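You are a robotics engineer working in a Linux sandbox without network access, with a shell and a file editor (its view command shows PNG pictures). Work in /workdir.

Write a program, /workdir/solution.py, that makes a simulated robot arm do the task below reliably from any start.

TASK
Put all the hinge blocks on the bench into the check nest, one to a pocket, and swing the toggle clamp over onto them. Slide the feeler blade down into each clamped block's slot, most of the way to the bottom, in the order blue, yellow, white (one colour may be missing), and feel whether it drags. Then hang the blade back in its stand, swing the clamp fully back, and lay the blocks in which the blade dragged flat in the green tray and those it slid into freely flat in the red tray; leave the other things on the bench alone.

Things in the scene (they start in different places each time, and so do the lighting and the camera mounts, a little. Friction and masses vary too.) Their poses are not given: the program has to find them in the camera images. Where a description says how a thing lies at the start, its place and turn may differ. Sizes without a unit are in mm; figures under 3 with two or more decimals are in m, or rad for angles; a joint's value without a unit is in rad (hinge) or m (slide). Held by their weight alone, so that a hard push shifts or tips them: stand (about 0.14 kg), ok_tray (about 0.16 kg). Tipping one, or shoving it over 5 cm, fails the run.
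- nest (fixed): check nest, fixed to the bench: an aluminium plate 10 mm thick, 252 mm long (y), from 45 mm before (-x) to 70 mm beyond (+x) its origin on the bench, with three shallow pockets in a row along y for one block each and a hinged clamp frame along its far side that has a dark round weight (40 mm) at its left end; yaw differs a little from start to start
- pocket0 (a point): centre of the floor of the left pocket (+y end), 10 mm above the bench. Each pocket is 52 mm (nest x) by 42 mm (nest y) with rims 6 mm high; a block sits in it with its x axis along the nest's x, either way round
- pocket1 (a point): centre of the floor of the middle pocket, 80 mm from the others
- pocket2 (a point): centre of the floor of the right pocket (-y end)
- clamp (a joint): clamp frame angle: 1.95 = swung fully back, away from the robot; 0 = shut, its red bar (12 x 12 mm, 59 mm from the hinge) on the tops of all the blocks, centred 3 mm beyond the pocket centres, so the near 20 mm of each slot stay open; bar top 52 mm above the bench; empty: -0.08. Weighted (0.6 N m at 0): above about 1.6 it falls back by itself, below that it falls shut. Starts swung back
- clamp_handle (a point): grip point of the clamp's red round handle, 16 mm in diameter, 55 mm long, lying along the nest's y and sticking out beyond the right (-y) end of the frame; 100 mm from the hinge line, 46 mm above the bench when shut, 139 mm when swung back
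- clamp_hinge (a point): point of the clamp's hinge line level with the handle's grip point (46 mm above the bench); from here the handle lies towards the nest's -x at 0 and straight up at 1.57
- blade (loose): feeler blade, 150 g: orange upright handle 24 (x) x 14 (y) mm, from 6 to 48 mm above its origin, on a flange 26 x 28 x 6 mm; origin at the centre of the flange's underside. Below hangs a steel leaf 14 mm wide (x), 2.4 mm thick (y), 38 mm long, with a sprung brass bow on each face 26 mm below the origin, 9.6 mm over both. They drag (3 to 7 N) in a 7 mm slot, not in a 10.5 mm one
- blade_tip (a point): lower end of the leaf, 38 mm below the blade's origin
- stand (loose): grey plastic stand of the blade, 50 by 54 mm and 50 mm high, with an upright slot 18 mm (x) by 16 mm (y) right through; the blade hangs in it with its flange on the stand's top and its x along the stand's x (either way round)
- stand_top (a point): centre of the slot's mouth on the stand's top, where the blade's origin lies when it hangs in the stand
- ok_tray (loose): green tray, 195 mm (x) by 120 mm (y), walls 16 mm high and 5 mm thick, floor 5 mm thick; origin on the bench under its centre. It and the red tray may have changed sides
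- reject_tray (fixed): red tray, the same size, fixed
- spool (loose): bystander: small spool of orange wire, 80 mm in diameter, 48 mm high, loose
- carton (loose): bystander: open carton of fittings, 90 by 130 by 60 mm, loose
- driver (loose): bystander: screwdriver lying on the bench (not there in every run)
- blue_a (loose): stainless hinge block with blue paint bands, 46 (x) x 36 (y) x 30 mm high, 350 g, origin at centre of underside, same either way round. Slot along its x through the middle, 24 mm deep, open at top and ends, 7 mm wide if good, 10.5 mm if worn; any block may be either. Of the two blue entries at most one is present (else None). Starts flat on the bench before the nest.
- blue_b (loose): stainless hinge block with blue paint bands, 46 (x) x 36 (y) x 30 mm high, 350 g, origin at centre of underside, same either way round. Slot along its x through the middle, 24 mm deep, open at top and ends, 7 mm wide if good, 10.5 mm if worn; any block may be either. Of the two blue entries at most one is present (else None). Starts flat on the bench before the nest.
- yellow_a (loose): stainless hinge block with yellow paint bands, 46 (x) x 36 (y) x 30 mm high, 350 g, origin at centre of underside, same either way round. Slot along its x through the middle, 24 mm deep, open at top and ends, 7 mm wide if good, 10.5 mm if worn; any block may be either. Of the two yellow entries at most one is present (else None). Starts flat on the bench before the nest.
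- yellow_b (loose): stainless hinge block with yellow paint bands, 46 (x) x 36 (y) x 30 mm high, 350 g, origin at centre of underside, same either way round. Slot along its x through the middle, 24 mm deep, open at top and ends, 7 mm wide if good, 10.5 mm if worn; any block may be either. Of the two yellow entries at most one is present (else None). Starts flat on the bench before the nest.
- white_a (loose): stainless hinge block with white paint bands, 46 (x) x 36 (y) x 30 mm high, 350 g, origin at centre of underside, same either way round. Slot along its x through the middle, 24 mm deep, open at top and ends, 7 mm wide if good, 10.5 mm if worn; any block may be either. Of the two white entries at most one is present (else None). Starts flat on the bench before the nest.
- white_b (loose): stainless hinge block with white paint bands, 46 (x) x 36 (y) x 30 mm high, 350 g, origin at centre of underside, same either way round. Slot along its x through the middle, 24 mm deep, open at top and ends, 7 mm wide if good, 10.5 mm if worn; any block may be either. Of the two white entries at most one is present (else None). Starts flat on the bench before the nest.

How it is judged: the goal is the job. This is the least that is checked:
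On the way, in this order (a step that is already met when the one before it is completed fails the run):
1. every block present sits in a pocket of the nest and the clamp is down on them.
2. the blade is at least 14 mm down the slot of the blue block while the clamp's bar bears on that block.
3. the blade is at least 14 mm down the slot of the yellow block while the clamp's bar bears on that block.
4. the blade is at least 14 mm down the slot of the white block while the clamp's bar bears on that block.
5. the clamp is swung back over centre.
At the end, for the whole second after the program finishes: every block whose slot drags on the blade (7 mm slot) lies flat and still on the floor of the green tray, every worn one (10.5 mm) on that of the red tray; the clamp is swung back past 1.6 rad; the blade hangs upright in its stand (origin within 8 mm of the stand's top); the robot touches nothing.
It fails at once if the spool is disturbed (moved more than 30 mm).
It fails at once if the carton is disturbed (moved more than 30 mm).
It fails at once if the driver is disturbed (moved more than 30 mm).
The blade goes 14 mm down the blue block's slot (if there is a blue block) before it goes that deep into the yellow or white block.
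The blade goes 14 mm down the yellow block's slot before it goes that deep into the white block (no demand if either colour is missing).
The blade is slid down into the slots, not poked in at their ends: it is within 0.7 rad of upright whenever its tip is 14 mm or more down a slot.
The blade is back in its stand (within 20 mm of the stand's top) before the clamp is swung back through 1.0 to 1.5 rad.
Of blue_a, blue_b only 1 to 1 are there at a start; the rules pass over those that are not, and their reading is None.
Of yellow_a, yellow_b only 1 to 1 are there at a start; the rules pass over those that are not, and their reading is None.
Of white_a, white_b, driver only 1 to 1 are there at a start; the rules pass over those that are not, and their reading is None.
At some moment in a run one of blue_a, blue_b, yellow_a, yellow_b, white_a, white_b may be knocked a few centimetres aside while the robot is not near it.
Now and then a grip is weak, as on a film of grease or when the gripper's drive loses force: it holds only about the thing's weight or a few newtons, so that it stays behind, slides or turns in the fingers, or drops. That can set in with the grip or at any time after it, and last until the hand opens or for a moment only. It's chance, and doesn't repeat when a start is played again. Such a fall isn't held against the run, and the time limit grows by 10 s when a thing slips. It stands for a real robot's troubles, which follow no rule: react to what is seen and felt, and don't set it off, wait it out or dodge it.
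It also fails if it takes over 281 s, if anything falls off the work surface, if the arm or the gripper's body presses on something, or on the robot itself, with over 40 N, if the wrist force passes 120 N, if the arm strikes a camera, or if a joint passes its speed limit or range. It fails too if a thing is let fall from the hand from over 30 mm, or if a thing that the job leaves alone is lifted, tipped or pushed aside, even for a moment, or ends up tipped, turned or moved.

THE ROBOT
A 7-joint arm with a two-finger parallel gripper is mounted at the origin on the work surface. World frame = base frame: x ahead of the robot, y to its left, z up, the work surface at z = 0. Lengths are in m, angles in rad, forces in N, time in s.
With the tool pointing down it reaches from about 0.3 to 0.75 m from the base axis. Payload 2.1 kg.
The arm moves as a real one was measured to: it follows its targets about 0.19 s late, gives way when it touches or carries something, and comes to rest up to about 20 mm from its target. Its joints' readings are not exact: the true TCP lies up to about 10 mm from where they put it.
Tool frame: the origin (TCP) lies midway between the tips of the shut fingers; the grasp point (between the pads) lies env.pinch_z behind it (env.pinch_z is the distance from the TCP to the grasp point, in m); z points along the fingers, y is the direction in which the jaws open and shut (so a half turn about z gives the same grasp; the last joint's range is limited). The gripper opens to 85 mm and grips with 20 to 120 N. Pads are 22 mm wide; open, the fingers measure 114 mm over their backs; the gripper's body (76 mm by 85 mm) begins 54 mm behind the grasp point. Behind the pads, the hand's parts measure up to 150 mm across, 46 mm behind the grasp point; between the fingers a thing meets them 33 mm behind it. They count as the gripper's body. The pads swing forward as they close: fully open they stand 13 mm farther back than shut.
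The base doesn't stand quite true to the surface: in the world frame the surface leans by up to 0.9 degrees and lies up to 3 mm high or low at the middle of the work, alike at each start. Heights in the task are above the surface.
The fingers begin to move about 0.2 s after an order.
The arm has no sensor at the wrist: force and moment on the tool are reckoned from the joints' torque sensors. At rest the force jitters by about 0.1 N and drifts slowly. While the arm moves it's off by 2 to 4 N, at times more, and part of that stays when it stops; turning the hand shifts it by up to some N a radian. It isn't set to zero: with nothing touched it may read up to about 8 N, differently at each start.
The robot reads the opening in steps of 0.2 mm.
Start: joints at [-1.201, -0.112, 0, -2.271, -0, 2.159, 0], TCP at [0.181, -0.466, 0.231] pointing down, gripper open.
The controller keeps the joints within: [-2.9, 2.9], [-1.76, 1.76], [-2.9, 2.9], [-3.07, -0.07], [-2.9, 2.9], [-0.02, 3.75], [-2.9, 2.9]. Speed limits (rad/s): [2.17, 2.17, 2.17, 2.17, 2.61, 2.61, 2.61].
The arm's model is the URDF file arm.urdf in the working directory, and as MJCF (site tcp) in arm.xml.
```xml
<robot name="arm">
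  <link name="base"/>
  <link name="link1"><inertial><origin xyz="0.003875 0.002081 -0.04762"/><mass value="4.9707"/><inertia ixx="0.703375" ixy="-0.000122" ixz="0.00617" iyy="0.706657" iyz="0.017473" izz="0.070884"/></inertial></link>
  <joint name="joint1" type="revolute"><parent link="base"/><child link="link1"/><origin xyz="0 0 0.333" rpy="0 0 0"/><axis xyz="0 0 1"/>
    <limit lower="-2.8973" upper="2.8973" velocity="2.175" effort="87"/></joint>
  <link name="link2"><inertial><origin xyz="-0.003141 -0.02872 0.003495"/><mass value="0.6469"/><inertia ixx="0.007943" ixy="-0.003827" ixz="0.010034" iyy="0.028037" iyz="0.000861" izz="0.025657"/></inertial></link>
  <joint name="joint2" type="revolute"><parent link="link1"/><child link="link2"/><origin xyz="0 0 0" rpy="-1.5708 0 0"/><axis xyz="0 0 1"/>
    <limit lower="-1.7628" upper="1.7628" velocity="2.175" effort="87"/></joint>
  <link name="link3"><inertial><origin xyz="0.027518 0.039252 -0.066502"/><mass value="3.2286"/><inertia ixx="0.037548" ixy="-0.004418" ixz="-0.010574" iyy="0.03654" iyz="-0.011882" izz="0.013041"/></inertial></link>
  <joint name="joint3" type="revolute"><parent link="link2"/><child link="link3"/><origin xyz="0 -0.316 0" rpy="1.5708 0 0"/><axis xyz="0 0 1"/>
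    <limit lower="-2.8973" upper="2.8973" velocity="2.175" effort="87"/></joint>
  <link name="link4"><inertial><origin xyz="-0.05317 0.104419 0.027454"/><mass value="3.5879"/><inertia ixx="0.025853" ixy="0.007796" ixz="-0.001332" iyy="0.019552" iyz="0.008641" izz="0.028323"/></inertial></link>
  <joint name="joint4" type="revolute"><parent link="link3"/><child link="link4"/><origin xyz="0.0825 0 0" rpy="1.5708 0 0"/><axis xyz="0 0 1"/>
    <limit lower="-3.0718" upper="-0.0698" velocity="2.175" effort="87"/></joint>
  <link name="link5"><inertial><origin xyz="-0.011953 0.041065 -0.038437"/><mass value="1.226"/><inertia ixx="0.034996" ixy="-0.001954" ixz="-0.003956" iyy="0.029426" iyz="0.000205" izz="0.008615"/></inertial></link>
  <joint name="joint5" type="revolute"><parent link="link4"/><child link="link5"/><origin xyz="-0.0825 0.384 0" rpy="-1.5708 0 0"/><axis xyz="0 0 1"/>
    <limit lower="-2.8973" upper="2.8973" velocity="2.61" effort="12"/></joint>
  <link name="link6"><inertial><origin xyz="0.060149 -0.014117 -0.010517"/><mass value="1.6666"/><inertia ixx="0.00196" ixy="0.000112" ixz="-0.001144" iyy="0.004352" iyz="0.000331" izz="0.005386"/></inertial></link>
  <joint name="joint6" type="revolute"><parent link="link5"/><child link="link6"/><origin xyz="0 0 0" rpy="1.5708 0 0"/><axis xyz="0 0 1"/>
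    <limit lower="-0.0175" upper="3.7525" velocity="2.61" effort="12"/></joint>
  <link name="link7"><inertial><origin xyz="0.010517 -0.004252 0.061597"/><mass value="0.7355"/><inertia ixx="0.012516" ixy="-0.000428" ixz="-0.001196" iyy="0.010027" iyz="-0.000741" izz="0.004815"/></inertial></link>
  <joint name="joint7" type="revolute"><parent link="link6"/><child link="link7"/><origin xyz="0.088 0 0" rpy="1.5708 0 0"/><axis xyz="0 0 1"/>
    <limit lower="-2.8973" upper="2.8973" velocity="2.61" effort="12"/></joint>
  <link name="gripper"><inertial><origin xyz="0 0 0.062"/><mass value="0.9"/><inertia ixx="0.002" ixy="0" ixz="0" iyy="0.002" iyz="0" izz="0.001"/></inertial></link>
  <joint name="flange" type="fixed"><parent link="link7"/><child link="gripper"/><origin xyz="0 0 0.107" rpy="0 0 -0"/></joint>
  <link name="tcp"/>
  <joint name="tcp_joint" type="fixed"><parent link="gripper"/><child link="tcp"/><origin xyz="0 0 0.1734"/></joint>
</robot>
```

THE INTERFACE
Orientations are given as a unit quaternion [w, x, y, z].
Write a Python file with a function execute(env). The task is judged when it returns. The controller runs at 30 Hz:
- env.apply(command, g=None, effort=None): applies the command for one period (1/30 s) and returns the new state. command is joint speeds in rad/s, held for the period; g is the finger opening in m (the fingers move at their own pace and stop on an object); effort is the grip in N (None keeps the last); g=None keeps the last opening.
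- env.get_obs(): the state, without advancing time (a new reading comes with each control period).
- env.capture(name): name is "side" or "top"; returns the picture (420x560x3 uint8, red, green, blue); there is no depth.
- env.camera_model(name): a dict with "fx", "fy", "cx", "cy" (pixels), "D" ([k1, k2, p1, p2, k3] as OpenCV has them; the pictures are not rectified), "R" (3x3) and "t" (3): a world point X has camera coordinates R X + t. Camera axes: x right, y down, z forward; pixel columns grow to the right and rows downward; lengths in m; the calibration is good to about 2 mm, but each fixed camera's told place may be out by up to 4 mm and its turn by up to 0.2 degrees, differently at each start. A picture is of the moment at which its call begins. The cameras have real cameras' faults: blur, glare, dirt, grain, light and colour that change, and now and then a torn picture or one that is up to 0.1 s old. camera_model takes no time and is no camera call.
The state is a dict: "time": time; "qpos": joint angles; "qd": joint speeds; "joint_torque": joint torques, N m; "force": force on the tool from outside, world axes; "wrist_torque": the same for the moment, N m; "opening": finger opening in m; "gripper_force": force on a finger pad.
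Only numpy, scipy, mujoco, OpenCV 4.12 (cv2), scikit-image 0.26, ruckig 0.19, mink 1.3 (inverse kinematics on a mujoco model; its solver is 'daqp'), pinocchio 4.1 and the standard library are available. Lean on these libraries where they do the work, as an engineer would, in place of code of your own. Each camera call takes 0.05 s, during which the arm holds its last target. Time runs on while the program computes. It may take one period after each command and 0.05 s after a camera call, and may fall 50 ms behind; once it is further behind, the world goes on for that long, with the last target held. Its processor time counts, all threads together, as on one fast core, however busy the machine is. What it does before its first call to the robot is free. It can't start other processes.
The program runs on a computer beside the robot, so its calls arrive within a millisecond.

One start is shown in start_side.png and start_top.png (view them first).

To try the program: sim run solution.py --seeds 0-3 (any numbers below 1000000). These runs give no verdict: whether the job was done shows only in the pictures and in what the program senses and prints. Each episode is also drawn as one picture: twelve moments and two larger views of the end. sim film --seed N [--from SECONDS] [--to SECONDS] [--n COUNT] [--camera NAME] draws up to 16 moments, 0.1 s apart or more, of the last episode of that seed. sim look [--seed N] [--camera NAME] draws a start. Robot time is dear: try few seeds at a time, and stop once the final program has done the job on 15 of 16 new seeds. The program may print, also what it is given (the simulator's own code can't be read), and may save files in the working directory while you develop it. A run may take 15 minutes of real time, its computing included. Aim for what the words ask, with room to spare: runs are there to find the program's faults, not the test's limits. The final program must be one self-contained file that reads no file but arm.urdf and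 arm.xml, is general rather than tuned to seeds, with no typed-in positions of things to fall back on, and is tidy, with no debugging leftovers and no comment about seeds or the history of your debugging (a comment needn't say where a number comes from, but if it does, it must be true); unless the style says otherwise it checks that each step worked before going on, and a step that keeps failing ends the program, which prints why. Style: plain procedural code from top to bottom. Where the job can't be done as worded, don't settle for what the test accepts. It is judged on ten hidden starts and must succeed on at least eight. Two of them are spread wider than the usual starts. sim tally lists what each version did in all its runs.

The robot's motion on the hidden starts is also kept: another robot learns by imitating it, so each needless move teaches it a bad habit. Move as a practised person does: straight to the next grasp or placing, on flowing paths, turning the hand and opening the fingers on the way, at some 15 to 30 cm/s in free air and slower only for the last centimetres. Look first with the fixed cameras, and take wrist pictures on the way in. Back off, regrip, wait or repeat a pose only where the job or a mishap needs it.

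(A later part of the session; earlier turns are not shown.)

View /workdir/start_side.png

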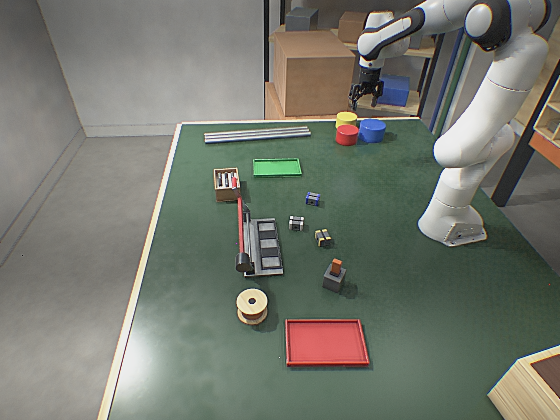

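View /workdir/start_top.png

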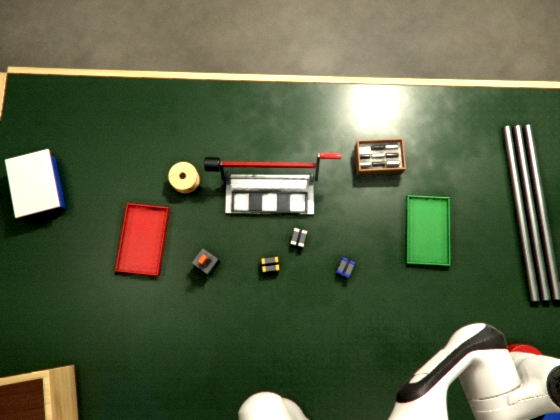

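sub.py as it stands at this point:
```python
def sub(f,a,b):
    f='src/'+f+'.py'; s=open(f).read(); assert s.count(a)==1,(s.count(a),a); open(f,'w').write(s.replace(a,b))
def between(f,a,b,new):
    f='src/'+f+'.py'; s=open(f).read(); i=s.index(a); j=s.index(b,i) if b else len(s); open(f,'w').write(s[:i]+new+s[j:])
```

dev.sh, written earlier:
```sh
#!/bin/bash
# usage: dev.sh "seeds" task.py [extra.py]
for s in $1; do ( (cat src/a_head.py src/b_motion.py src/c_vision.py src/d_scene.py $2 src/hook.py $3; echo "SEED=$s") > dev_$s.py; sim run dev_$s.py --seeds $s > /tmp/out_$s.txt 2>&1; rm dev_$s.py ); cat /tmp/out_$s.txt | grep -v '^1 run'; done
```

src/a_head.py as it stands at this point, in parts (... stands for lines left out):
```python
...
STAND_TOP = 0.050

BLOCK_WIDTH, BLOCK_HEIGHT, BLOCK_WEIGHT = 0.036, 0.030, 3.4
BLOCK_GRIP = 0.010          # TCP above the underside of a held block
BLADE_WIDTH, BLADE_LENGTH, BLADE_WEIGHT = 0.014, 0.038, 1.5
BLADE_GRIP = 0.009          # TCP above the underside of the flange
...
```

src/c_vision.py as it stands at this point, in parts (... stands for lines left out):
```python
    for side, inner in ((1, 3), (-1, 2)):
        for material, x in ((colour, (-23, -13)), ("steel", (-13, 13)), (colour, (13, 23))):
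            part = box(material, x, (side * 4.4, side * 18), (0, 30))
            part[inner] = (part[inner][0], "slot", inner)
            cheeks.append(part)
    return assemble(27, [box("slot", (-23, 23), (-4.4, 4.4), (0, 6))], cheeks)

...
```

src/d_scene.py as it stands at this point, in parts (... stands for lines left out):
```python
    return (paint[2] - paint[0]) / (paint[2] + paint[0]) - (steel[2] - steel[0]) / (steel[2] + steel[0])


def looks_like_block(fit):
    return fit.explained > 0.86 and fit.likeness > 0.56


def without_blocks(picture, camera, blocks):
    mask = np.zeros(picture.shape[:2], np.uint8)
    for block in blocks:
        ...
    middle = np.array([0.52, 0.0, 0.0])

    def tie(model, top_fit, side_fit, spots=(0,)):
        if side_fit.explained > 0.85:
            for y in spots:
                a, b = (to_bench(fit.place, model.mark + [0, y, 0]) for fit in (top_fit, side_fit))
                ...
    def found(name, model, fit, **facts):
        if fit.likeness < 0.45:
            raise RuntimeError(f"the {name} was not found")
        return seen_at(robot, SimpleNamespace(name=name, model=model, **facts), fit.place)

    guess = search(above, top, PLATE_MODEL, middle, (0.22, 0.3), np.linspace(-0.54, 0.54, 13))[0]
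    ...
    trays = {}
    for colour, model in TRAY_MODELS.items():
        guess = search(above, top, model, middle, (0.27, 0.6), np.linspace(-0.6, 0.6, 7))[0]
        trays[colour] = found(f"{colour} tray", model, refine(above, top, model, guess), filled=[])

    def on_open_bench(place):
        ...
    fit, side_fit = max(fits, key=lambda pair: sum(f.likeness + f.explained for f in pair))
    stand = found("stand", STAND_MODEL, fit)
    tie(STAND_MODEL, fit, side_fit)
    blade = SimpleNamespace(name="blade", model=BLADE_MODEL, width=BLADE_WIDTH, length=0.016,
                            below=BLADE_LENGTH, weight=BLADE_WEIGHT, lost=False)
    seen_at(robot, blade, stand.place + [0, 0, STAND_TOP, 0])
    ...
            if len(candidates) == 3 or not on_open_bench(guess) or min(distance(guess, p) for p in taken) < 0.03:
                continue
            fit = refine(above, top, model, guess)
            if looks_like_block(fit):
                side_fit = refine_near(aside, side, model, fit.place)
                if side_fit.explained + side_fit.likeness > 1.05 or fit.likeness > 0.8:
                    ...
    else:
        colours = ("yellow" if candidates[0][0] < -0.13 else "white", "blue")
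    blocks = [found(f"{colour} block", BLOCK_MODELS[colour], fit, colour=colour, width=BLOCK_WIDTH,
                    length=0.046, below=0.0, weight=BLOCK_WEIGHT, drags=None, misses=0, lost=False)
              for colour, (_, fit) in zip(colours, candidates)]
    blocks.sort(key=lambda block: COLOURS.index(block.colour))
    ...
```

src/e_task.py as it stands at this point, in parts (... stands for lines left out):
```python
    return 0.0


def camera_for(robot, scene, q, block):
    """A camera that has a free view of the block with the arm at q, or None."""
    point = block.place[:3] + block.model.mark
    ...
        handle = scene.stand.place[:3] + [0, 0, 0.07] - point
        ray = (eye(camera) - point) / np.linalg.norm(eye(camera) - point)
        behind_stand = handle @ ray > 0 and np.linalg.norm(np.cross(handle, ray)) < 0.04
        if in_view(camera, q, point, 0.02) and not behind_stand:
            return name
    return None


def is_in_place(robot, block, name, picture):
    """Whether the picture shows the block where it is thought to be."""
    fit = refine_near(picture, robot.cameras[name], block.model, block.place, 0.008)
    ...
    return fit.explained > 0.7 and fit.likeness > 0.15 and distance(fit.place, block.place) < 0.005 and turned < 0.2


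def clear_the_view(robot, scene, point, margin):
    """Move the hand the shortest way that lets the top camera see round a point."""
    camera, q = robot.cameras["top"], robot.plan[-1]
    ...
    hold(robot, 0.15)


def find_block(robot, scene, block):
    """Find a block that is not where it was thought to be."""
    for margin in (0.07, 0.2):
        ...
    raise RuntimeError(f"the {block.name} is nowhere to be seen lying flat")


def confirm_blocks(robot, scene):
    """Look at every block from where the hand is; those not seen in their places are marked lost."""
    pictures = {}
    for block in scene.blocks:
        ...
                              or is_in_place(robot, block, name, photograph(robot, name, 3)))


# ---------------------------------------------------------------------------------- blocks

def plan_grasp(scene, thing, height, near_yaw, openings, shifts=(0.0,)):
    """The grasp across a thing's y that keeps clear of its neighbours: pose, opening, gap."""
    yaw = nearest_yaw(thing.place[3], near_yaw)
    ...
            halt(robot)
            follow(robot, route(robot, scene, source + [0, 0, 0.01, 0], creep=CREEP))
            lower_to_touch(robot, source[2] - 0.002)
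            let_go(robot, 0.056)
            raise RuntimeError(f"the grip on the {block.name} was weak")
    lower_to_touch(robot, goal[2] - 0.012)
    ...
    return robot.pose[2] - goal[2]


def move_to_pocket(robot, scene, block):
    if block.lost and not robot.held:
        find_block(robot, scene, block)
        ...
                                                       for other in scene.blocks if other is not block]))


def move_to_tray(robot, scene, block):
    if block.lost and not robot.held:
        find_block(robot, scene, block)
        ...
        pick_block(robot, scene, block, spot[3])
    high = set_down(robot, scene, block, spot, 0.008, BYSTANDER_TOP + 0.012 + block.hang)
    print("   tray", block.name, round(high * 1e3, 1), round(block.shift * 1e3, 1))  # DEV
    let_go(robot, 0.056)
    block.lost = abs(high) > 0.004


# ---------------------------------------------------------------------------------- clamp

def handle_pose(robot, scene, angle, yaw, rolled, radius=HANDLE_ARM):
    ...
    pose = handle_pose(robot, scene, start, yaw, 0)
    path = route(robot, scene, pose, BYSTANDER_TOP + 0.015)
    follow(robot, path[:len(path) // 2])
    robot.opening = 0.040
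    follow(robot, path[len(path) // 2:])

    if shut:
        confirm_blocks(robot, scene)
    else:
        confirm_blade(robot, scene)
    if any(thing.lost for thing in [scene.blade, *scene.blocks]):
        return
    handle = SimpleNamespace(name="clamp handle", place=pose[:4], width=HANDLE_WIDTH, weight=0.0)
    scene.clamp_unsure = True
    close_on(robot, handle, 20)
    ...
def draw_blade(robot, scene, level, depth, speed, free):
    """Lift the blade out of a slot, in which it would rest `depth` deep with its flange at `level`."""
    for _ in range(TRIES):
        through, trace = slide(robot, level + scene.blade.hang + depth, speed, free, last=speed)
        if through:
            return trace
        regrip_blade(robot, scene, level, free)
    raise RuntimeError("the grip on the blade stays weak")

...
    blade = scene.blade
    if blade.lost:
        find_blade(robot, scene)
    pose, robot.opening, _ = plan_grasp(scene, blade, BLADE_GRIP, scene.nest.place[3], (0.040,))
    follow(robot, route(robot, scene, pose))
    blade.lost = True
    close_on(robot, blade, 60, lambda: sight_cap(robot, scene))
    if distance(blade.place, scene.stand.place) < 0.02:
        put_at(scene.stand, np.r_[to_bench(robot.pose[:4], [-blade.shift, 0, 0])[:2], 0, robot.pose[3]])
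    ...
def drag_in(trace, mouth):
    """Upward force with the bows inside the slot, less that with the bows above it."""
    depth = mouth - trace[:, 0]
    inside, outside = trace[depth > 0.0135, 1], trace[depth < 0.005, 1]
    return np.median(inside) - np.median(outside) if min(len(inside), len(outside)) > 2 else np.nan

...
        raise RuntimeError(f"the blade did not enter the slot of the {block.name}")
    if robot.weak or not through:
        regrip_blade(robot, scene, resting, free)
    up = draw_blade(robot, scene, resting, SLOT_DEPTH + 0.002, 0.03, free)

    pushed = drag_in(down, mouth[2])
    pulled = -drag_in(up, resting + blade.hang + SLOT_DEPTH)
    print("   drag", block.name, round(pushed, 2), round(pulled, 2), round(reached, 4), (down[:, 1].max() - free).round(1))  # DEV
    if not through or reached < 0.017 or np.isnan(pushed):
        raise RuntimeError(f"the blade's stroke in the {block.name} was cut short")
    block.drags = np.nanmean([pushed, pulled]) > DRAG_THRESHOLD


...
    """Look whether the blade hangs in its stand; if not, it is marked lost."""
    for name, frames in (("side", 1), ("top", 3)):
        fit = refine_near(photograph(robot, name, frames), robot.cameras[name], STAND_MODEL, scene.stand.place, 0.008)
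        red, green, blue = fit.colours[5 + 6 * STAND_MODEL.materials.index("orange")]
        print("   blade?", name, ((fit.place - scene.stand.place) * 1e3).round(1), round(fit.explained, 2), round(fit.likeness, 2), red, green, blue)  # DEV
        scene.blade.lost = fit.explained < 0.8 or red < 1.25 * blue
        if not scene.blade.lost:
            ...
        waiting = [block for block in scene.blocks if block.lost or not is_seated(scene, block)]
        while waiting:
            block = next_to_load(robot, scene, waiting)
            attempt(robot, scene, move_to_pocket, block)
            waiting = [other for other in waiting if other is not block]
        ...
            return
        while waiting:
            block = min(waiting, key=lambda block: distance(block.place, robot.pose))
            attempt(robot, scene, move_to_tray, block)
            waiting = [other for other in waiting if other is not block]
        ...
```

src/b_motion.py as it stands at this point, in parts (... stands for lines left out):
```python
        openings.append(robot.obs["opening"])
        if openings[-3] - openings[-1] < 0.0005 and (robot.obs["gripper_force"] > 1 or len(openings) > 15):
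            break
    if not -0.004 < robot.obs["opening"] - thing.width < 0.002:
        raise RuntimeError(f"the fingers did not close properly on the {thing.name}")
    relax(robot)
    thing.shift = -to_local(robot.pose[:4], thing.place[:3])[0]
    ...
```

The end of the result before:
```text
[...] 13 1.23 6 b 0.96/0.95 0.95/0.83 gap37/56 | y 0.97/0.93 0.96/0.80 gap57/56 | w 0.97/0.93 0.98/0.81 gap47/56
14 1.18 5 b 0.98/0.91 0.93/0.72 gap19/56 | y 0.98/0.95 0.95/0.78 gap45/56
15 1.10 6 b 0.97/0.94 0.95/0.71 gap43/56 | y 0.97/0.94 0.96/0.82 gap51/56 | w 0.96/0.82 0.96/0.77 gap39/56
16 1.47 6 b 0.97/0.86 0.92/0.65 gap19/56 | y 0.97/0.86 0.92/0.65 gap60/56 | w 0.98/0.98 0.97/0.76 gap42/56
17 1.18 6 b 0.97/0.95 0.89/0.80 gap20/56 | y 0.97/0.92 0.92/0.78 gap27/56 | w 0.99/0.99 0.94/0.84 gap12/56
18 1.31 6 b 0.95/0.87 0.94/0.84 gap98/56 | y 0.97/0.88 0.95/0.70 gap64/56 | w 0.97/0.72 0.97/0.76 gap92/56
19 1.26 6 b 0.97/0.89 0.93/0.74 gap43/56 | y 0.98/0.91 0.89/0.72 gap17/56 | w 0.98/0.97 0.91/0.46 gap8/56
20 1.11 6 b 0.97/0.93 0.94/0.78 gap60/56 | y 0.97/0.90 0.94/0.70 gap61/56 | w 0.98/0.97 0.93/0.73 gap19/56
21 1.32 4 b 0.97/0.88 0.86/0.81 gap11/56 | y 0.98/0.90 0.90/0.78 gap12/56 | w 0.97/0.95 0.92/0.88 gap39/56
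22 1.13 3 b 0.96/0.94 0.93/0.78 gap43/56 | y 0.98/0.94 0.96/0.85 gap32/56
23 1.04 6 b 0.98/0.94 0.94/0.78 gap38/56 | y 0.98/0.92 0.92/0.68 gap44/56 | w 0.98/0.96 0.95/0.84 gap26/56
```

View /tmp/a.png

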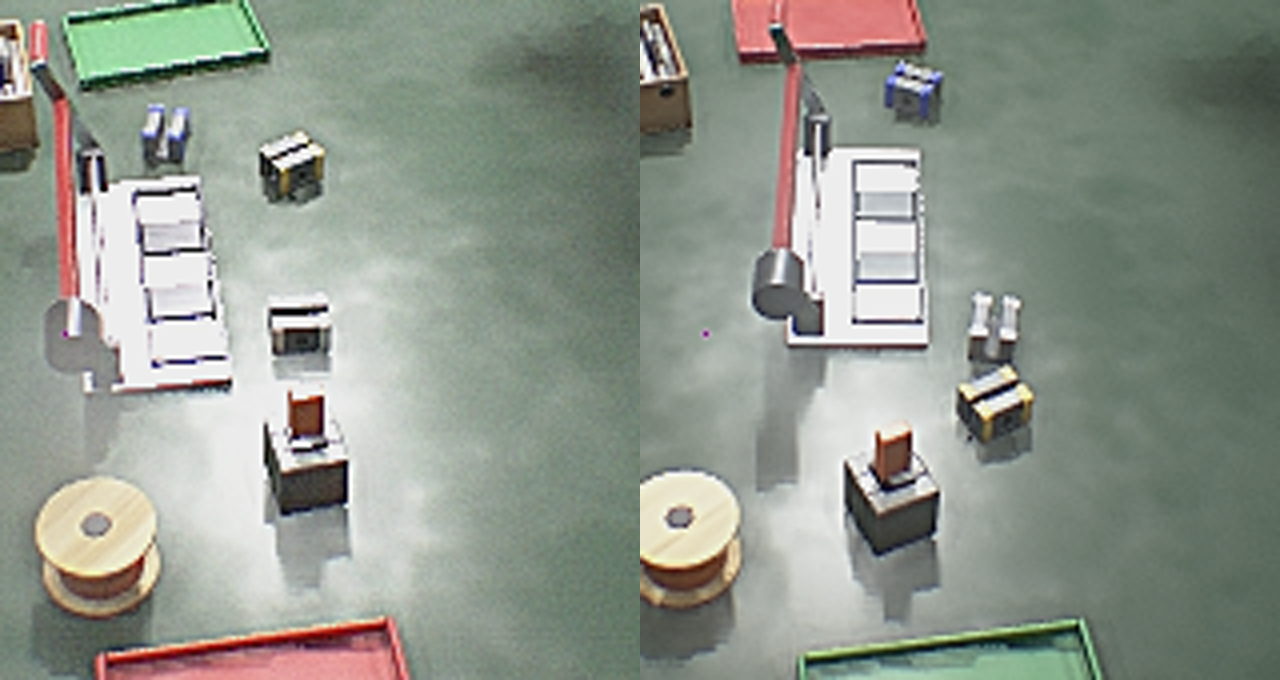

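```bash
cd /workdir; python3 - <<'E'
from sub import *
sub('a_head','BLOCK_GRIP = 0.010 ','BLOCK_GRIP = 0.011 ')
sub('c_vision','''            part[inner] = (part[inner][0], "slot", inner)
''','''            for face, bare in ((0, "steel"), (1, "steel"), (inner, "slot")):
                part[face] = (part[face][0], bare, face)
''')
sub('d_scene','side_fit.explained > 0.85','side_fit.explained > 0.78')
sub('d_scene','''def looks_like_block(fit):
    return fit.explained > 0.86 and fit.likeness > 0.56


''','')
sub('d_scene','if looks_like_block(fit):','if fit.explained > 0.82 and fit.likeness > 0.56:')
between('e_task','def is_in_place','def clear_the_view','''def is_in_place(robot, scene, block, name, picture):
    """Whether the picture shows the block where it is thought to be."""
    fit = refine(picture, robot.cameras[name], block.model, block.place, scene.backdrops[name])
    print("   in place?", block.name, name, ((fit.place - block.place) * 1e3).round(1), round(fit.explained, 2), round(fit.likeness, 2))  # DEV
    return (fit.likeness > 0.35 and fit.explained + fit.likeness > 1.15
            and distance(fit.place, block.place) < 0.0045 and abs(fit.place[3] - block.place[3]) < 0.2)


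def confirm_blocks(robot, scene, blocks):
    """Look at those blocks that are in view; any that is not in its place is marked lost. Returns the
    number of pictures taken."""
    pictures, taken = {}, 0
    for block in blocks:
        name = camera_for(robot, scene, robot.obs["qpos"], block)
        for retake in (False, True) if name else ():
            if retake or name not in pictures:
                pictures[name], taken = photograph(robot, name), taken + 1
            block.lost = not is_in_place(robot, scene, block, name, pictures[name])
            if not block.lost:
                break
    return taken


def follow_looking(robot, scene, path, blocks):
    """Follow a path, and look at some blocks near its end before the arm hides them. Stops and
    returns False if one of them has moved."""
    q, look_at, most = robot.plan[-1], 0, 0
    for k in range(len(path) - 10, 3, -4):
        if most == len(blocks):
            break
        q = inverse(path[k - 4], q)
        seen = sum(camera_for(robot, scene, q, block, 0.025) is not None for block in blocks)
        if seen > most:
            look_at, most = k, seen
    follow(robot, path[:look_at])
    taken = confirm_blocks(robot, scene, blocks) if most else 0
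    if any(block.lost for block in blocks):
        halt(robot)
        return False
    missed = round(1.3 * taken)
    for pose in path[look_at:look_at + missed]:
        plan_ahead(robot, pose)
    follow(robot, path[look_at + missed:])
    return True


''')
sub('e_task','def camera_for(robot, scene, q, block):','def camera_for(robot, scene, q, block, margin=0.02):')
sub('e_task','in_view(camera, q, point, 0.02) and','in_view(camera, q, point, margin) and')
between('e_task','def find_block','# ---------------------------------------------------------------------------------- blocks','''def look_for_block(robot, scene, block, name, reach):
    """Search one camera's picture round a block's last known place; returns whether it was found."""
    picture, camera, backdrop = photograph(robot, name, 3), robot.cameras[name], scene.backdrops[name]
    others = [thing.place for thing in [scene.stand, *scene.blocks] if thing is not block and not thing.lost]
    fits = []
    for guess in search(picture, camera, block.model, block.place[:3], (reach, reach),
                        np.arange(12) * np.pi / 12, 4 if reach < 0.1 else 8, on_bench=False):
        if min(distance(guess, place) for place in others) > 0.025:
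            fit = refine(picture, camera, block.model, guess, backdrop)
            ground = ground_under(scene, fit.place)
            if abs(ground - guess[2]) > 0.001:
                mark = block.model.mark
                spot = unproject(camera, project(camera, fit.place[:3] + mark), ground + mark[2])[0] - mark
                fit = refine(picture, camera, block.model, np.r_[spot, fit.place[3]], backdrop)
            fits.append(fit)
    print("   find", name, [(f.place.round(3).tolist(), round(float(f.explained), 2), round(float(f.likeness), 2)) for f in fits])  # DEV
    fits = [fit for fit in fits if fit.likeness > 0.6 and fit.explained + fit.likeness > 1.38]
    if name == "side":
        fits = [fit for fit in fits if fit.explained > 0.86 and fit.place[2] < POCKET_FLOOR]
    if fits:
        put_at(block, max(fits, key=lambda fit: fit.explained + fit.likeness).place)
        block.lost = False
    return bool(fits)


def find_block(robot, scene, block):
    """Find a block that is not where it was thought to be, moving the arm aside only if need be."""
    hold(robot, 0.2)
    name = camera_for(robot, scene, robot.obs["qpos"], block, 0.04)
    if name and look_for_block(robot, scene, block, name, 0.07):
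        return
    for margin in (0.06, 0.2):
        clear_the_view(robot, scene, block.place[:3], margin)
        if look_for_block(robot, scene, block, "top", margin + 0.03):
            return
    raise RuntimeError(f"the {block.name} is nowhere to be seen lying flat")


def find_lost_blocks(robot, scene):
    for block in scene.blocks:
        if block.lost and block is not robot.held:
            find_block(robot, scene, block)


''')
between('e_task','def plan_grasp','# ---------------------------------------------------------------------------------- clamp','''def room_for(points, around):
    """The smallest sideways gap between some points and those obstacles that reach up to them."""
    return min(np.where(points[..., 2] < obstacle[3] + 0.002, side_gap(obstacle, points), 1).min()
               for obstacle in around)


def block_grasp(scene, block, near_yaw):
    """A grasp across the block's slot that keeps clear of its neighbours: pose, opening and gap."""
    around, options = obstacles(scene, block), []
    for shift in (0.0, 0.005, -0.005, 0.01, -0.01):
        pose = np.r_[to_bench(block.place, [shift, 0, BLOCK_GRIP]), nearest_yaw(block.place[3], near_yaw)]
        for opening in (BLOCK_OPENING, 0.050, 0.044):
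            options.append((pose, opening, room_for(to_bench(pose, hand_points(opening)), around)))
            if options[-1][2] > 0.006:
                return options[-1]
    return max(options, key=lambda option: option[2])


def pick_block(robot, scene, block, near_yaw):
    """Grasp a block, with a last look at it on the way in. On the first way in the hand pauses above
    the block for the cameras to be corrected. Returns False if the block has moved."""
    pose, robot.opening, _ = block_grasp(scene, block, near_yaw)
    floor = 0.0 if block.drags is None else BYSTANDER_TOP + 0.015
    if not robot.cap_sightings:
        follow(robot, route(robot, scene, pose + [0, 0, 0.08, 0], floor))
        hold(robot, 0.13)
        sight_cap(robot, scene)
        confirm_blocks(robot, scene, [block])
        if block.lost:
            return False
        pose, robot.opening, _ = block_grasp(scene, block, near_yaw)
        follow(robot, route(robot, scene, pose))
    elif not follow_looking(robot, scene, route(robot, scene, pose, floor), [block]):
        return False
    close_on(robot, block, GRIP_FORCE, lambda: sight_cap(robot, scene))
    return True


def set_down(robot, scene, block, place, floor):
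    """Carry the held block to a place, lower it until it touches and let go. A grip that weakens
    during the lift puts the block back. Returns False if a block near that place has moved."""
    goal = np.r_[to_bench(place, [block.shift, 0, block.hang]), place[3]]
    source = np.r_[robot.pose[:2], block.place[2] + block.hang, robot.pose[3]]
    path = route(robot, scene, goal + [0, 0, 0.009, 0], floor, CREEP)
    lifting = sum(distance(pose, source) < 0.004 for pose in path) if distance(source, block.place) < 0.015 else 0
    for pose in path[:lifting]:
        step(robot, pose)
        if robot.weak and robot.velocity[2] >= 0:
            halt(robot)
            follow(robot, route(robot, scene, source + [0, 0, 0.012, 0], creep=CREEP))
            lower_to_touch(robot, source[2] - 0.002)
            let_go(robot, BLOCK_OPENING)
            raise RuntimeError(f"the grip on the {block.name} was weak")
    neighbours = [other for other in scene.blocks if other is not block and distance(other.place, place) < 0.1]
    if not follow_looking(robot, scene, path[lifting:], neighbours):
        return False

    lower_to_touch(robot, goal[2] - 0.012)
    high = robot.pose[2] - goal[2]
    print("   set down", block.name, round(high * 1e3, 1), round(block.shift * 1e3, 1))  # DEV
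    if high > 0.018:
        for other in neighbours:
            other.lost = True
        raise RuntimeError(f"the {block.name} came down on something")
    put_at(block, np.r_[to_bench(robot.pose[:4], [-block.shift, 0, 0])[:2], place[2], robot.pose[3]])
    block.lost = abs(high) > 0.003
    let_go(robot, BLOCK_OPENING, (lambda: sight_cap(robot, scene)) if block.drags is None else None)
    return True


def free_spot(scene, block):
    """A place in the block's tray with room for it and the fingers: in a row from the end nearer the
    robot, or wherever there is room if a block has been knocked out of the row."""
    tray = tray_for(scene, block)
    frame = np.r_[tray.place[:3], nearest_yaw(tray.place[3], 0)]
    around = [obstacle for obstacle in obstacles(scene, block) if obstacle[0] is not tray.place]
    outline = [(x, y, -BLOCK_GRIP) for x in np.linspace(-0.023, 0.023, 5) for y in np.linspace(-0.018, 0.018, 5)]
    points = np.vstack([hand_points(BLOCK_OPENING), outline]) + BLOCK_GRIP * UP
    row = [(x, 0, 0) for x in (-0.058, 0, 0.058)]
    anywhere = [(x, y, yaw) for y in (0, 0.015, -0.015, 0.028, -0.028) for yaw in (0, np.pi / 2)
                for x in np.linspace(-0.064, 0.064, 17)]
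    for x, y, yaw in row + anywhere:
        spot = np.r_[to_bench(frame, [x, y, TRAY_FLOOR]), frame[3] + yaw]
        if room_for(to_bench(spot, points), around) > 0.005:
            return spot
    raise RuntimeError(f"there is no room in the {tray.name}")


def move_block(robot, scene, block):
    """Bring a block to its pocket or, once it has been felt, to its tray."""
    to_tray = block.drags is not None
    for _ in range(TRIES):
        find_lost_blocks(robot, scene)
        if not robot.held and (is_sorted if to_tray else is_seated)(scene, block):
            return
        place = free_spot(scene, block) if to_tray else pocket_of(scene, block)
        if robot.held or pick_block(robot, scene, block, place[3]):
            place[3] = nearest_yaw(place[3], 0.3 * robot.pose[3] + 0.7 * scene.nest.place[3])
            set_down(robot, scene, block, place, BYSTANDER_TOP + 0.012 + block.hang if to_tray else 0.0)
    raise RuntimeError(f"the {block.name} does not stay where it is put")


''')
sub('a_head','BLADE_WIDTH,','BLOCK_OPENING = 0.056\nGRIP_FORCE = 60\nBLADE_WIDTH,')
sub('b_motion','''    if not -0.004 < robot.obs["opening"] - thing.width < 0.002:
''','''    thing.lost = not -0.004 < robot.obs["opening"] - thing.width < 0.002
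    if thing.lost:
''')
sub('d_scene','SimpleNamespace(name=name, model=model, **facts)','SimpleNamespace(name=name, model=model, lost=False, **facts)')
sub('d_scene','misses=0, lost=False)','misses=0)')
sub('d_scene',', filled=[])',')')
sub('e_task','''        confirm_blocks(robot, scene)
    else:''','''        confirm_blocks(robot, scene, scene.blocks)
    else:''')
sub('e_task','''    if any(thing.lost for thing in [scene.blade, *scene.blocks]):''','''    if any(thing.lost for thing in (scene.blocks if shut else [scene.blade])):''')
sub('e_task','''    pose, robot.opening, _ = plan_grasp(scene, blade, BLADE_GRIP, scene.nest.place[3], (0.040,))
    follow(robot, route(robot, scene, pose))
    blade.lost = True
''','''    robot.opening = 0.040
    yaw = nearest_yaw(blade.place[3], scene.nest.place[3])
    follow(robot, route(robot, scene, np.r_[blade.place[:3] + BLADE_GRIP * UP, yaw]))
''')
sub('e_task','''    up = draw_blade(robot, scene, resting, SLOT_DEPTH + 0.002, 0.03, free)
''','''    draw_blade(robot, scene, resting, SLOT_DEPTH + 0.002, 0.05, free)
''')
sub('e_task','''        through, trace = slide(robot, level + scene.blade.hang + depth, speed, free, last=speed)
        if through:
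            return trace
''','''        if slide(robot, level + scene.blade.hang + depth, speed, free, last=speed)[0]:
            return
''')
sub('e_task','''    pulled = -drag_in(up, resting + blade.hang + SLOT_DEPTH)
''','')
sub('e_task',' round(pulled, 2),','')
sub('e_task','np.nanmean([pushed, pulled])','pushed')
sub('e_task','depth > 0.0135','depth > 0.012')
sub('e_task','''        red, green, blue = fit.colours[5 + 6 * STAND_MODEL.materials.index("orange")]
''','''        first = 1 + 6 * STAND_MODEL.materials.index("orange")
        red, green, blue = fit.colours[first:first + 6].mean(axis=0)
''')
s=open('src/e_task.py').read().replace('move_to_pocket','move_block').replace('move_to_tray','move_block').replace('''        confirm_blocks(robot, scene)
    raise''','''        confirm_blocks(robot, scene, scene.blocks)
    raise''').replace('blade, 60','blade, GRIP_FORCE').replace('let_go(robot, 0.056)','let_go(robot, BLOCK_OPENING)'); open('src/e_task.py','w').write(s)
E
cat >> src/hook.py <<'E'
        L=e.log; _print('weak:',[(round(b['time'],1),b['held'],round(b['gripper_force'])) for a,b in zip(L,L[1:]) if b['held'] and a['gripper_force']>=.7*(20 if b['held']=='clamp handle' else 60)>b['gripper_force']])
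E
./dev.sh "2 4 11 19" src/e_task.py
```

```text
seed 2: stopped at 108.32 s: the program stopped with an error, or used up its computing time (108.32 s, 3.42 s of it while the program computed)
  peaks (forces smoothed over 0.04 s; joint_speed as a share of its limit): {'wrist_N': 22.94, 'joint_speed': 0.66}
  printed:
    Traceback (most recent call last):
      File "/workdir/dev_2.py", line 1435, in execute
        pickle.dump(dict(log=e.log,pics=e.pics,notes=e.notes,robot=r,scene=_G.get('scene'),cam={n:env.camera_model(n) for n in('top','side')}),open(f'data/r_{SEED}.pkl','wb'))
        ~~~~~~~~~~~^^^^^^^^^^^^^^^^^^^^^^^^^^^^^^^^^^^^^^^^^^^^^^^^^^^^^^^^^^^^^^^^^^^^^^^^^^^^^^^^^^^^^^^^^^^^^^^^^^^^^^^^^^^^^^^^^^^^^^^^^^^^^^^^^^^^^^^^^^^^^^^^^^^^^^^^^^^^
    OSError: [Errno 27] File too large
    [0.0] blocks found: blue, yellow, white
    [6.2]    set down white block 5.6 0.7
    [8.5]    find top [([0.612, -0.078, 0.01, 3.012], 0.92, 0.95), ([0.608, -0.041, 0.014, 3.075], 0.82, 0.36), ([0.574, -0.145, -0.0, 2.845], 0.11, -0.17), ([0.568, -0.068, 0.014, 3.188], 0.69, 0.28)]
    [9.6]    in place? blue block side [-0.1 -0.3  0.   1.4] 0.93 0.81
    [12.9]    set down blue block -0.4 0.1
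    [14.1]    in place? yellow block side [-0.1  0.2  0.  10.5] 0.95 0.85
    [16.1]    in place? blue block top [-0.5  1.4  0.   0.2] 0.92 0.94
    [16.1]    in place? white block side [ -2.2  -6.1   0.  -55.2] 0.94 0.76
    [16.1]    in place? white block side [ -2.2  -6.    0.  -52.6] 0.94 0.76
    [18.0]    find top [([0.612, -0.078, 0.01, -0.127], 0.92, 0.95), ([0.617, -0.04, 0.014, 1.405], 0.46, 0.45), ([0.574, -0.05, 0.014, 1.241], 0.43, 0.09), ([0.61, -0.138, -0.0, -0.133], -0.35, 0.13)]
    [19.1]    in place? blue block side [-0.8  1.1  0.   3.2] 0.89 0.8
    [19.1]    in place? white block side [ -2.2  -6.    0.  -58.2] 0.95 0.76
    [19.1]    in place? white block side [ -2.1  -6.    0.  -54. ] 0.95 0.76
    [21.0]    find top [([0.612, -0.078, 0.01, -0.128], 0.92, 0.95), ([0.608, -0.042, 0.014, 3.071], 0.8, 0.33), ([0.61, -0.138, -0.0, -0.137], -0.44, 0.11), ([0.571, -0.074, -0.0, 0.228], 0.71, 0.29)]
    [22.1]    in place? blue block side [-0.8  1.1  0.   2.1] 0.89 0.79
    [22.1]    in place? white block side [ -2.1  -5.9   0.  -56.7] 0.94 0.76
    [22.1]    in place? white block side [ -2.   -5.9   0.  -53.8] 0.95 0.76
    [24.0]    find top [([0.612, -0.078, 0.01, -0.128], 0.93, 0.95), ([0.607, -0.042, 0.014, 3.076], 0.84, 0.33), ([0.569, -0.142, -0.0, 2.76], -0.07, -0.16), ([0.568, -0.072, 0.014, 0.207], 0.71, 0.32)]
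    [25.1]    in place? blue block side [-0.7  1.1  0.   3.1] 0.89 0.79
    [25.1]    in place? white block side [ -2.2  -5.9   0.  -56.4] 0.94 0.76
    [25.1]    in place? white block side [ -2.1  -5.9   0.  -52.7] 0.94 0.75
    [27.0]    find top [([0.612, -0.078, 0.01, -0.128], 0.93, 0.95), ([0.607, -0.042, 0.014, 3.062], 0.85, 0.32), ([0.613, -0.138, -0.0, -0.143], -0.29, 0.07), ([0.572, -0.08, -0.0, 2.843], 0.7, 0.22)]
    [28.1]    in place? blue block side [-0.8  1.5  0.   2.3] 0.9 0.81
    [28.1]    in place? white block side [ -2.1  -6.1   0.  -56.6] 0.94 0.75
    [28.1]    in place? white block side [ -2.   -6.    0.  -54.9] 0.95 0.76
    [28.4] the yellow block does not stay where it is put
    [30.5]    find top [([0.612, -0.078, 0.01, -0.127], 0.93, 0.95), ([0.608, -0.041, 0.014, 3.089], 0.73, 0.43), ([0.614, -0.138, -0.0, -0.137], -0.22, 0.09), ([0.568, -0.07, 0.014, 3.245], 0.67, 0.3)]
    [31.7]    in place? blue block side [-0.7  1.1  0.   3.1] 0.89 0.79
    [31.7]    in place? white block side [ -2.2  -5.9   0.  -58. ] 0.95 0.76
    [31.7]    in place? white block side [ -2.1  -5.9   0.  -54.3] 0.95 0.76
    [33.5]    find top [([0.612, -0.078, 0.01, -0.128], 0.92, 0.95), ([0.608, -0.041, 0.014, 3.102], 0.74, 0.38), ([0.608, -0.138, -0.0, -0.123], -0.46, 0.09), ([0.568, -0.073, 0.014, 0.244], 0.7, 0.34)]
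    [34.7]    in place? blue block side [-0.7  1.1  0.   2.8] 0.89 0.79
    [34.7]    in place? white block side [ -2.2  -5.9   0.  -56.3] 0.95 0.76
    [34.7]    in place? white block side [ -2.   -5.9   0.  -53.6] 0.94 0.76
    [36.5]    find top [([0.612, -0.078, 0.01, -0.128], 0.93, 0.95), ([0.607, -0.042, 0.014, 3.068], 0.81, 0.36), ([0.614, -0.138, -0.0, -0.133], -0.35, 0.1), ([0.568, -0.072, 0.014, 0.177], 0.71, 0.32)]
    [37.7]    in place? blue block side [-0.7  1.1  0.   4.1] 0.89 0.79
    [37.7]    in place? white block side [ -2.1  -6.    0.  -57.5] 0.94 0.76
    [37.7]    in place? white block side [ -2.1  -6.    0.  -56.9] 0.94 0.76
    [39.5]    find top [([0.612, -0.078, 0.01, -0.128], 0.93, 0.95), ([0.608, -0.042, 0.014, 3.073], 0.83, 0.33), ([0.568, -0.14, -0.0, 2.815], 0.06, -0.19), ([0.568, -0.071, 0.014, 3.345], 0.68, 0.23)]
    [40.7]    in place? blue block side [-0.8  1.5  0.   3.7] 0.9 0.82
    [40.7]    in place? white block side [ -2.2  -5.9   0.  -57.8] 0.94 0.76
    [40.7]    in place? white block side [ -2.1  -5.8   0.  -54.2] 0.95 0.76
    [42.5]    find top [([0.612, -0.078, 0.01, -0.127], 0.93, 0.95), ([0.608, -0.042, 0.014, 3.059], 0.84, 0.3), ([0.612, -0.138, -0.0, -0.114], -0.33, 0.13), ([0.569, -0.078, 0.014, 2.776], 0.67, 0.16)]
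    [43.7]    in place? blue block side [-0.8  1.1  0.   3.6] 0.89 0.79
    [43.7]    in place? white block side [ -2.2  -5.9   0.  -57.9] 0.94 0.76
    [43.7]    in place? white block side [ -2.1  -6.    0.  -53.6] 0.95 0.75
    [44.0] the yellow block does not stay where it is put
    [46.1]    find top [([0.612, -0.078, 0.01, -0.127], 0.93, 0.95), ([0.608, -0.042, 0.014, 3.071], 0.83, 0.36), ([0.61, -0.138, -0.0, -0.1], -0.32, 0.11), ([0.636, -0.081, 0.014, 3.008], 0.79, 0.23)]
    [47.2]    in place? blue block side [-0.8  1.1  0.   2.7] 0.89 0.79
    [47.2]    in place? white block side [ -2.2  -6.    0.  -58.2] 0.94 0.76
    [47.2]    in place? white block side [ -2.1  -5.9   0.  -53.8] 0.94 0.76
    [49.1]    find top [([0.612, -0.078, 0.01, -0.127], 0.93, 0.95), ([0.607, -0.042, 0.014, 3.062], 0.81, 0.28), ([0.608, -0.137, -0.0, -0.113], -0.44, 0.14), ([0.568, -0.071, 0.014, 0.182], 0.69, 0.28)]
    [50.2]    in place? blue block side [-0.8  1.5  0.   2.6] 0.9 0.81
    [50.2]    in place? white block side [ -2.2  -6.    0.  -58.6] 0.94 0.76
    [50.2]    in place? white block side [ -2.1  -5.9   0.  -53.8] 0.94 0.76
    [52.1]    find top [([0.612, -0.078, 0.01, -0.127], 0.92, 0.95), ([0.608, -0.042, 0.014, 3.072], 0.81, 0.35), ([0.614, -0.138, -0.0, -0.135], -0.23, 0.09), ([0.571, -0.082, -0.0, 1.266], 0.71, 0.46)]
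    [53.2]    in place? blue block side [-0.8  1.6  0.   4.1] 0.9 0.82
    [53.2]    in place? white block side [ -2.1  -5.7   0.  -55. ] 0.94 0.76
    [53.2]    in place? white block side [ -2.1  -6.    0.  -54.6] 0.95 0.75
    [55.1]    find top [([0.608, -0.07, 0.014, -0.002], 0.92, 0.96), ([0.61, -0.092, 0.014, 3.152], 0.61, 0.47), ([0.632, -0.038, 0.014, 1.404], 0.6, 0.48), ([0.608, -0.033, 0.014, 1.486], 0.81, 0.57)]
    [56.2]    in place? blue block side [-0.7  1.1  0.   3.3] 0.89 0.8
    [56.2]    in place? white block side [-0.2 -0.5  0.  11.9] 0.93 0.73
    [57.5]    set down yellow block -0.5 0.8
    [60.0]    in place? blue block top [-0.5  1.6  0.  -2.5] 0.93 0.95
    [60.0]    in place? yellow block top [0.4 1.9 0.  6.4] 0.92 0.95
    [60.0]    in place? white block side [-0.  -0.3  0.  21.4] 0.91 0.71
    [62.3]    clamp 0.1013 [ 0.3  1.8 10.2  0.5  0.   4.7]
    [62.6]    redness [np.float32(113.53216), np.float32(-21.122143)]
    [70.0]    drag blue block -0.56 0.0185 2.1
    [70.0] blue block: the blade slides freely
    [73.6]    drag yellow block -0.09 0.0186 3.0
    [73.6] yellow block: the blade slides freely
    [76.8]    drag white block 0.12 0.0221 6.1
    [76.8] white block: the blade slides freely
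    [80.1]    hung [-0.1  0.6 -0.1 -0. ]
    [83.2]    blade? side [0.1 1.1 0.  5.4] 0.97 0.82 199.68770593773993 136.63907897870538 96.9925048550988
    [85.4]    clamp 0.0725 [-11.3   0.1 -26.4  -0.1   0.8  -6.2]
    [85.8]    redness [np.float32(-5.238677), np.float32(108.16513)]
    [87.5]    in place? white block side [-0.  -0.3  0.  23.4] 0.92 0.72
    [91.8]    set down white block 3.2 0.3
    [93.9]    find top [([0.35, 0.444, 0.005, -0.02], 0.96, 0.95), ([0.42, 0.364, -0.0, -0.014], -1.89, 0.5), ([0.422, 0.483, 0.005, -0.045], -0.4, 0.58), ([0.386, 0.365, -0.0, -0.037], -1.54, 0.51)]
    [96.1]    in place? blue block side [-0.9  1.7  0.   3.2] 0.91 0.83
    [99.2]    in place? white block side [ 0.3 -1.1  0.   2.4] 0.93 0.89
    [100.3]    set down blue block -0.5 1.2
    [102.3]    in place? yellow block top [0.5 1.9 0.  1.9] 0.93 0.95
    [105.7]    in place? blue block side [ -0.3   0.6   0.  -15. ] 0.9 0.85
    [106.9]    set down yellow block -0.0 0.1
    [108.3]    in place? white block side [ 0.3 -1.2  0.   3.4] 0.91 0.89
    [108.3] done
seed 2 drawn, picture: /workdir/pics/film_40_2.png
seed 4: ran (52.13 s, 1.02 s of it while the program computed)
  peaks (forces smoothed over 0.04 s; joint_speed as a share of its limit): {'wrist_N': 12.93, 'joint_speed': 0.71}
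  printed:
    [0.0] blocks found: blue, yellow
    [6.5]    set down yellow block 0.1 0.5
    [8.1]    in place? blue block side [-0.7 -0.7  0.  12.1] 0.82 0.74
    [11.4]    set down blue block 0.3 0.6
    [14.0]    in place? blue block top [  0.7   0.6   0.  -43. ] 0.81 0.86
    [14.0]    in place? yellow block side [ 0.2  0.7  0.  25.7] 0.87 0.78
    [16.6]    clamp 0.0996 [ 1.2  0.4 -0.1  0.3  0.7 -3.2]
    [17.0]    redness [np.float32(99.736244), np.float32(-7.742826)]
    [24.7]    drag blue block 0.69 0.0196 2.5
    [24.7] blue block: the blade slides freely
    [28.1]    drag yellow block 9.86 0.0189 15.5
    [28.1] yellow block: the blade drags
    [31.4]    hung [-0.2  0.6 -0.   0. ]
    [34.6]    blade? side [ -0.3   0.4   0.  -19.1] 0.88 0.76 142.00425250492242 91.28364627340983 60.99733143903421
    [36.8]    clamp 0.1008 [ 0.4 -1.5  0.4  1.   2.1 -3.1]
    [37.1]    redness [np.float32(2.7069554), np.float32(81.59884)]
    [38.7]    in place? yellow block side [ 0.2  0.8  0.  16.6] 0.89 0.75
    [43.0]    set down yellow block 0.1 0.1
    [44.8]    in place? blue block top [ 0.2  0.7  0.  -8.7] 0.74 0.9
    [49.2]    set down blue block 0.1 0.1
    [50.6]    in place? blue block side [ 1.6  0.7  0.  40.5] 0.84 0.72
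    [50.6]    in place? yellow block top [ 0.1  0.6  0.  -3.8] 0.93 0.87
    [50.6] done
    weak: []
seed 4 drawn, picture: /workdir/pics/film_41_4.png
seed 11: ran (64.05 s, 1.1 s of it while the program computed)
  peaks (forces smoothed over 0.04 s; joint_speed as a share of its limit): {'wrist_N': 9.89, 'joint_speed': 0.77}
  printed:
    [0.0] blocks found: blue, yellow, white
    [3.0]    in place? blue block side [ -0.3   0.5   0.  -19.6] 0.93 0.71
    [7.0]    set down blue block -0.7 0.2
    [8.1]    in place? yellow block side [-1.8  0.1  0.   8.9] 0.96 0.81
    [10.2]    in place? blue block side [ -1.6   0.3   0.  -28.6] 0.94 0.77
    [11.1]    set down yellow block -0.2 -0.1
    [12.7]    in place? white block side [ 0.1 -0.5  0.  -9.8] 0.94 0.85
    [15.3]    in place? yellow block side [ -2.    1.1   0.  -35.1] 0.93 0.86
    [16.3]    set down white block -0.4 -6.0
    [18.8]    in place? blue block top [ 0.2 -0.9  0.  -7.7] 0.68 0.83
    [18.8]    in place? yellow block side [ -1.3   1.1   0.  -19.9] 0.95 0.81
    [18.8]    in place? white block side [ -0.8   1.1   0.  -10.7] 0.94 0.78
    [21.4]    clamp 0.1016 [-0.7  2.1 -0.2  0.9  0.5  1.6]
    [21.8]    redness [np.float32(104.44063), np.float32(-11.830146)]
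    [28.5]    drag blue block 0.37 0.0188 1.7
    [28.5] blue block: the blade slides freely
    [31.9]    drag yellow block 0.91 0.0199 1.9
    [31.9] yellow block: the blade slides freely
    [35.2]    drag white block 8.59 0.0191 14.4
    [35.2] white block: the blade drags
    [38.2]    hung [ 0.   0.6 -0.  -0. ]
    [41.0]    blade? side [ 0.6  1.  -0.  13.3] 0.96 0.72 157.0615216006145 107.37668157729733 90.88024487441452
    [43.3]    clamp 0.1003 [-0.1 -2.1 -0.5  0.1 -2.4  1.8]
    [43.6]    redness [np.float32(-1.3905065), np.float32(126.824554)]
    [45.2]    in place? white block side [-0.5  1.4  0.   3.6] 0.95 0.71
    [48.9]    set down white block 0.2 0.5
    [51.0]    in place? yellow block side [ -1.7   1.1   0.  -25.8] 0.95 0.85
    [55.1]    set down yellow block -0.2 0.2
    [56.9]    in place? blue block top [  0.4  -1.    0.  -21.5] 0.69 0.78
    [60.2]    in place? yellow block side [ -2.    0.3   0.  -18.8] 0.88 0.87
    [61.2]    set down blue block 2.8 0.3
    [62.6]    in place? white block top [0.9 0.8 0.  2.5] 0.92 0.76
    [62.6] done
    weak: [(11.0, 'yellow block', 37), (60.1, 'blue block', 28)]
seed 11 drawn, picture: /workdir/pics/film_42_11.png
seed 19: ran (70.58 s, 1.41 s of it while the program computed)
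  peaks (forces smoothed over 0.04 s; joint_speed as a share of its limit): {'wrist_N': 15.32, 'joint_speed': 0.67}
  printed:
    [0.0] blocks found: blue, yellow, white
    [6.0]    in place? white block side [-0.1  0.4  0.  15.7] 0.91 0.77
    [6.7]    set down blue block 5.3 0.5
    [8.8]    find top [([0.531, 0.019, 0.01, 3.003], 0.78, 0.93), ([0.542, -0.062, 0.014, 1.452], -3.52, 0.71), ([0.532, 0.04, 0.014, -0.095], 0.35, 0.72)]
    [10.2]    in place? white block side [-0.1  0.4  0.  10.1] 0.92 0.76
    [13.6]    set down white block -0.4 0.8
    [15.4]    in place? yellow block side [-0.4  0.4  0.  -9.7] 0.9 0.76
    [16.8]    in place? blue block top [0.1 0.1 0.  1. ] 0.74 0.95
    [16.8]    in place? white block top [-2.3 -1.1  0.   1.8] 0.94 0.97
    [18.4]    set down yellow block -0.4 0.1
    [21.0]    in place? blue block top [ 0.3  0.8  0.  16.1] 0.84 0.9
    [21.0]    in place? yellow block side [1.6 0.1 0.  1.7] 0.92 0.68
    [21.0]    in place? white block side [ -2.5  -1.7   0.  -16.3] 0.95 0.77
    [23.2]    clamp 0.1014 [-0.1  1.4  8.   0.9  0.1 -2.5]
    [23.6]    redness [np.float32(51.2133), np.float32(-10.386217)]
    [31.0]    drag blue block 3.0 0.0189 7.8
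    [31.0] blue block: the blade drags
    [34.4]    drag yellow block 7.08 0.0192 13.8
    [34.4] yellow block: the blade drags
    [37.7]    drag white block 1.24 0.0207 6.7
    [37.7] white block: the blade slides freely
    [41.1]    hung [-0.2  1.  -0.1  0. ]
    [44.2]    blade? side [ -0.3   1.   -0.  -31.6] 0.91 0.38 157.49208632413237 124.32296489476217 109.31293660728716
    [46.4]    clamp 0.0905 [-5.1 -1.5 -8.6 -0.2  0.8  0.4]
    [46.7]    redness [np.float32(-1.7602968), np.float32(48.65019)]
    [48.4]    in place? white block side [-2.4 -1.   0.   1.3] 0.94 0.79
    [52.1]    set down white block 0.0 0.6
    [54.0]    in place? yellow block side [ -2.5  -2.4   0.  113. ] 0.89 0.72
    [58.2]    set down yellow block 0.2 0.4
    [59.8]    in place? blue block top [ -0.5   0.2   0.  -23.1] 0.77 0.94
    [63.0]    in place? yellow block side [ -7.    0.7   0.  -16.7] 0.92 0.83
    [63.0]    in place? yellow block side [ -6.9   0.7   0.  -16. ] 0.92 0.83
    [65.2]    find top [([0.461, 0.4, 0.005, 0.026], 0.96, 0.9), ([0.454, 0.464, -0.0, 0.055], -0.0, 0.47), ([0.462, 0.433, 0.005, 0.065], 0.85, 0.31), ([0.42, 0.409, -0.0, 1.629], 0.57, 0.41)]
    [66.4]    in place? yellow block side [-0.4  0.2  0.   1.7] 0.93 0.83
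    [67.7]    set down blue block -0.3 0.1
    [69.1]    in place? white block top [ -0.2   0.6   0.  -14. ] 0.95 0.93
    [69.1] done
    weak: []
seed 19 drawn, picture: /workdir/pics/film_43_19.png
```

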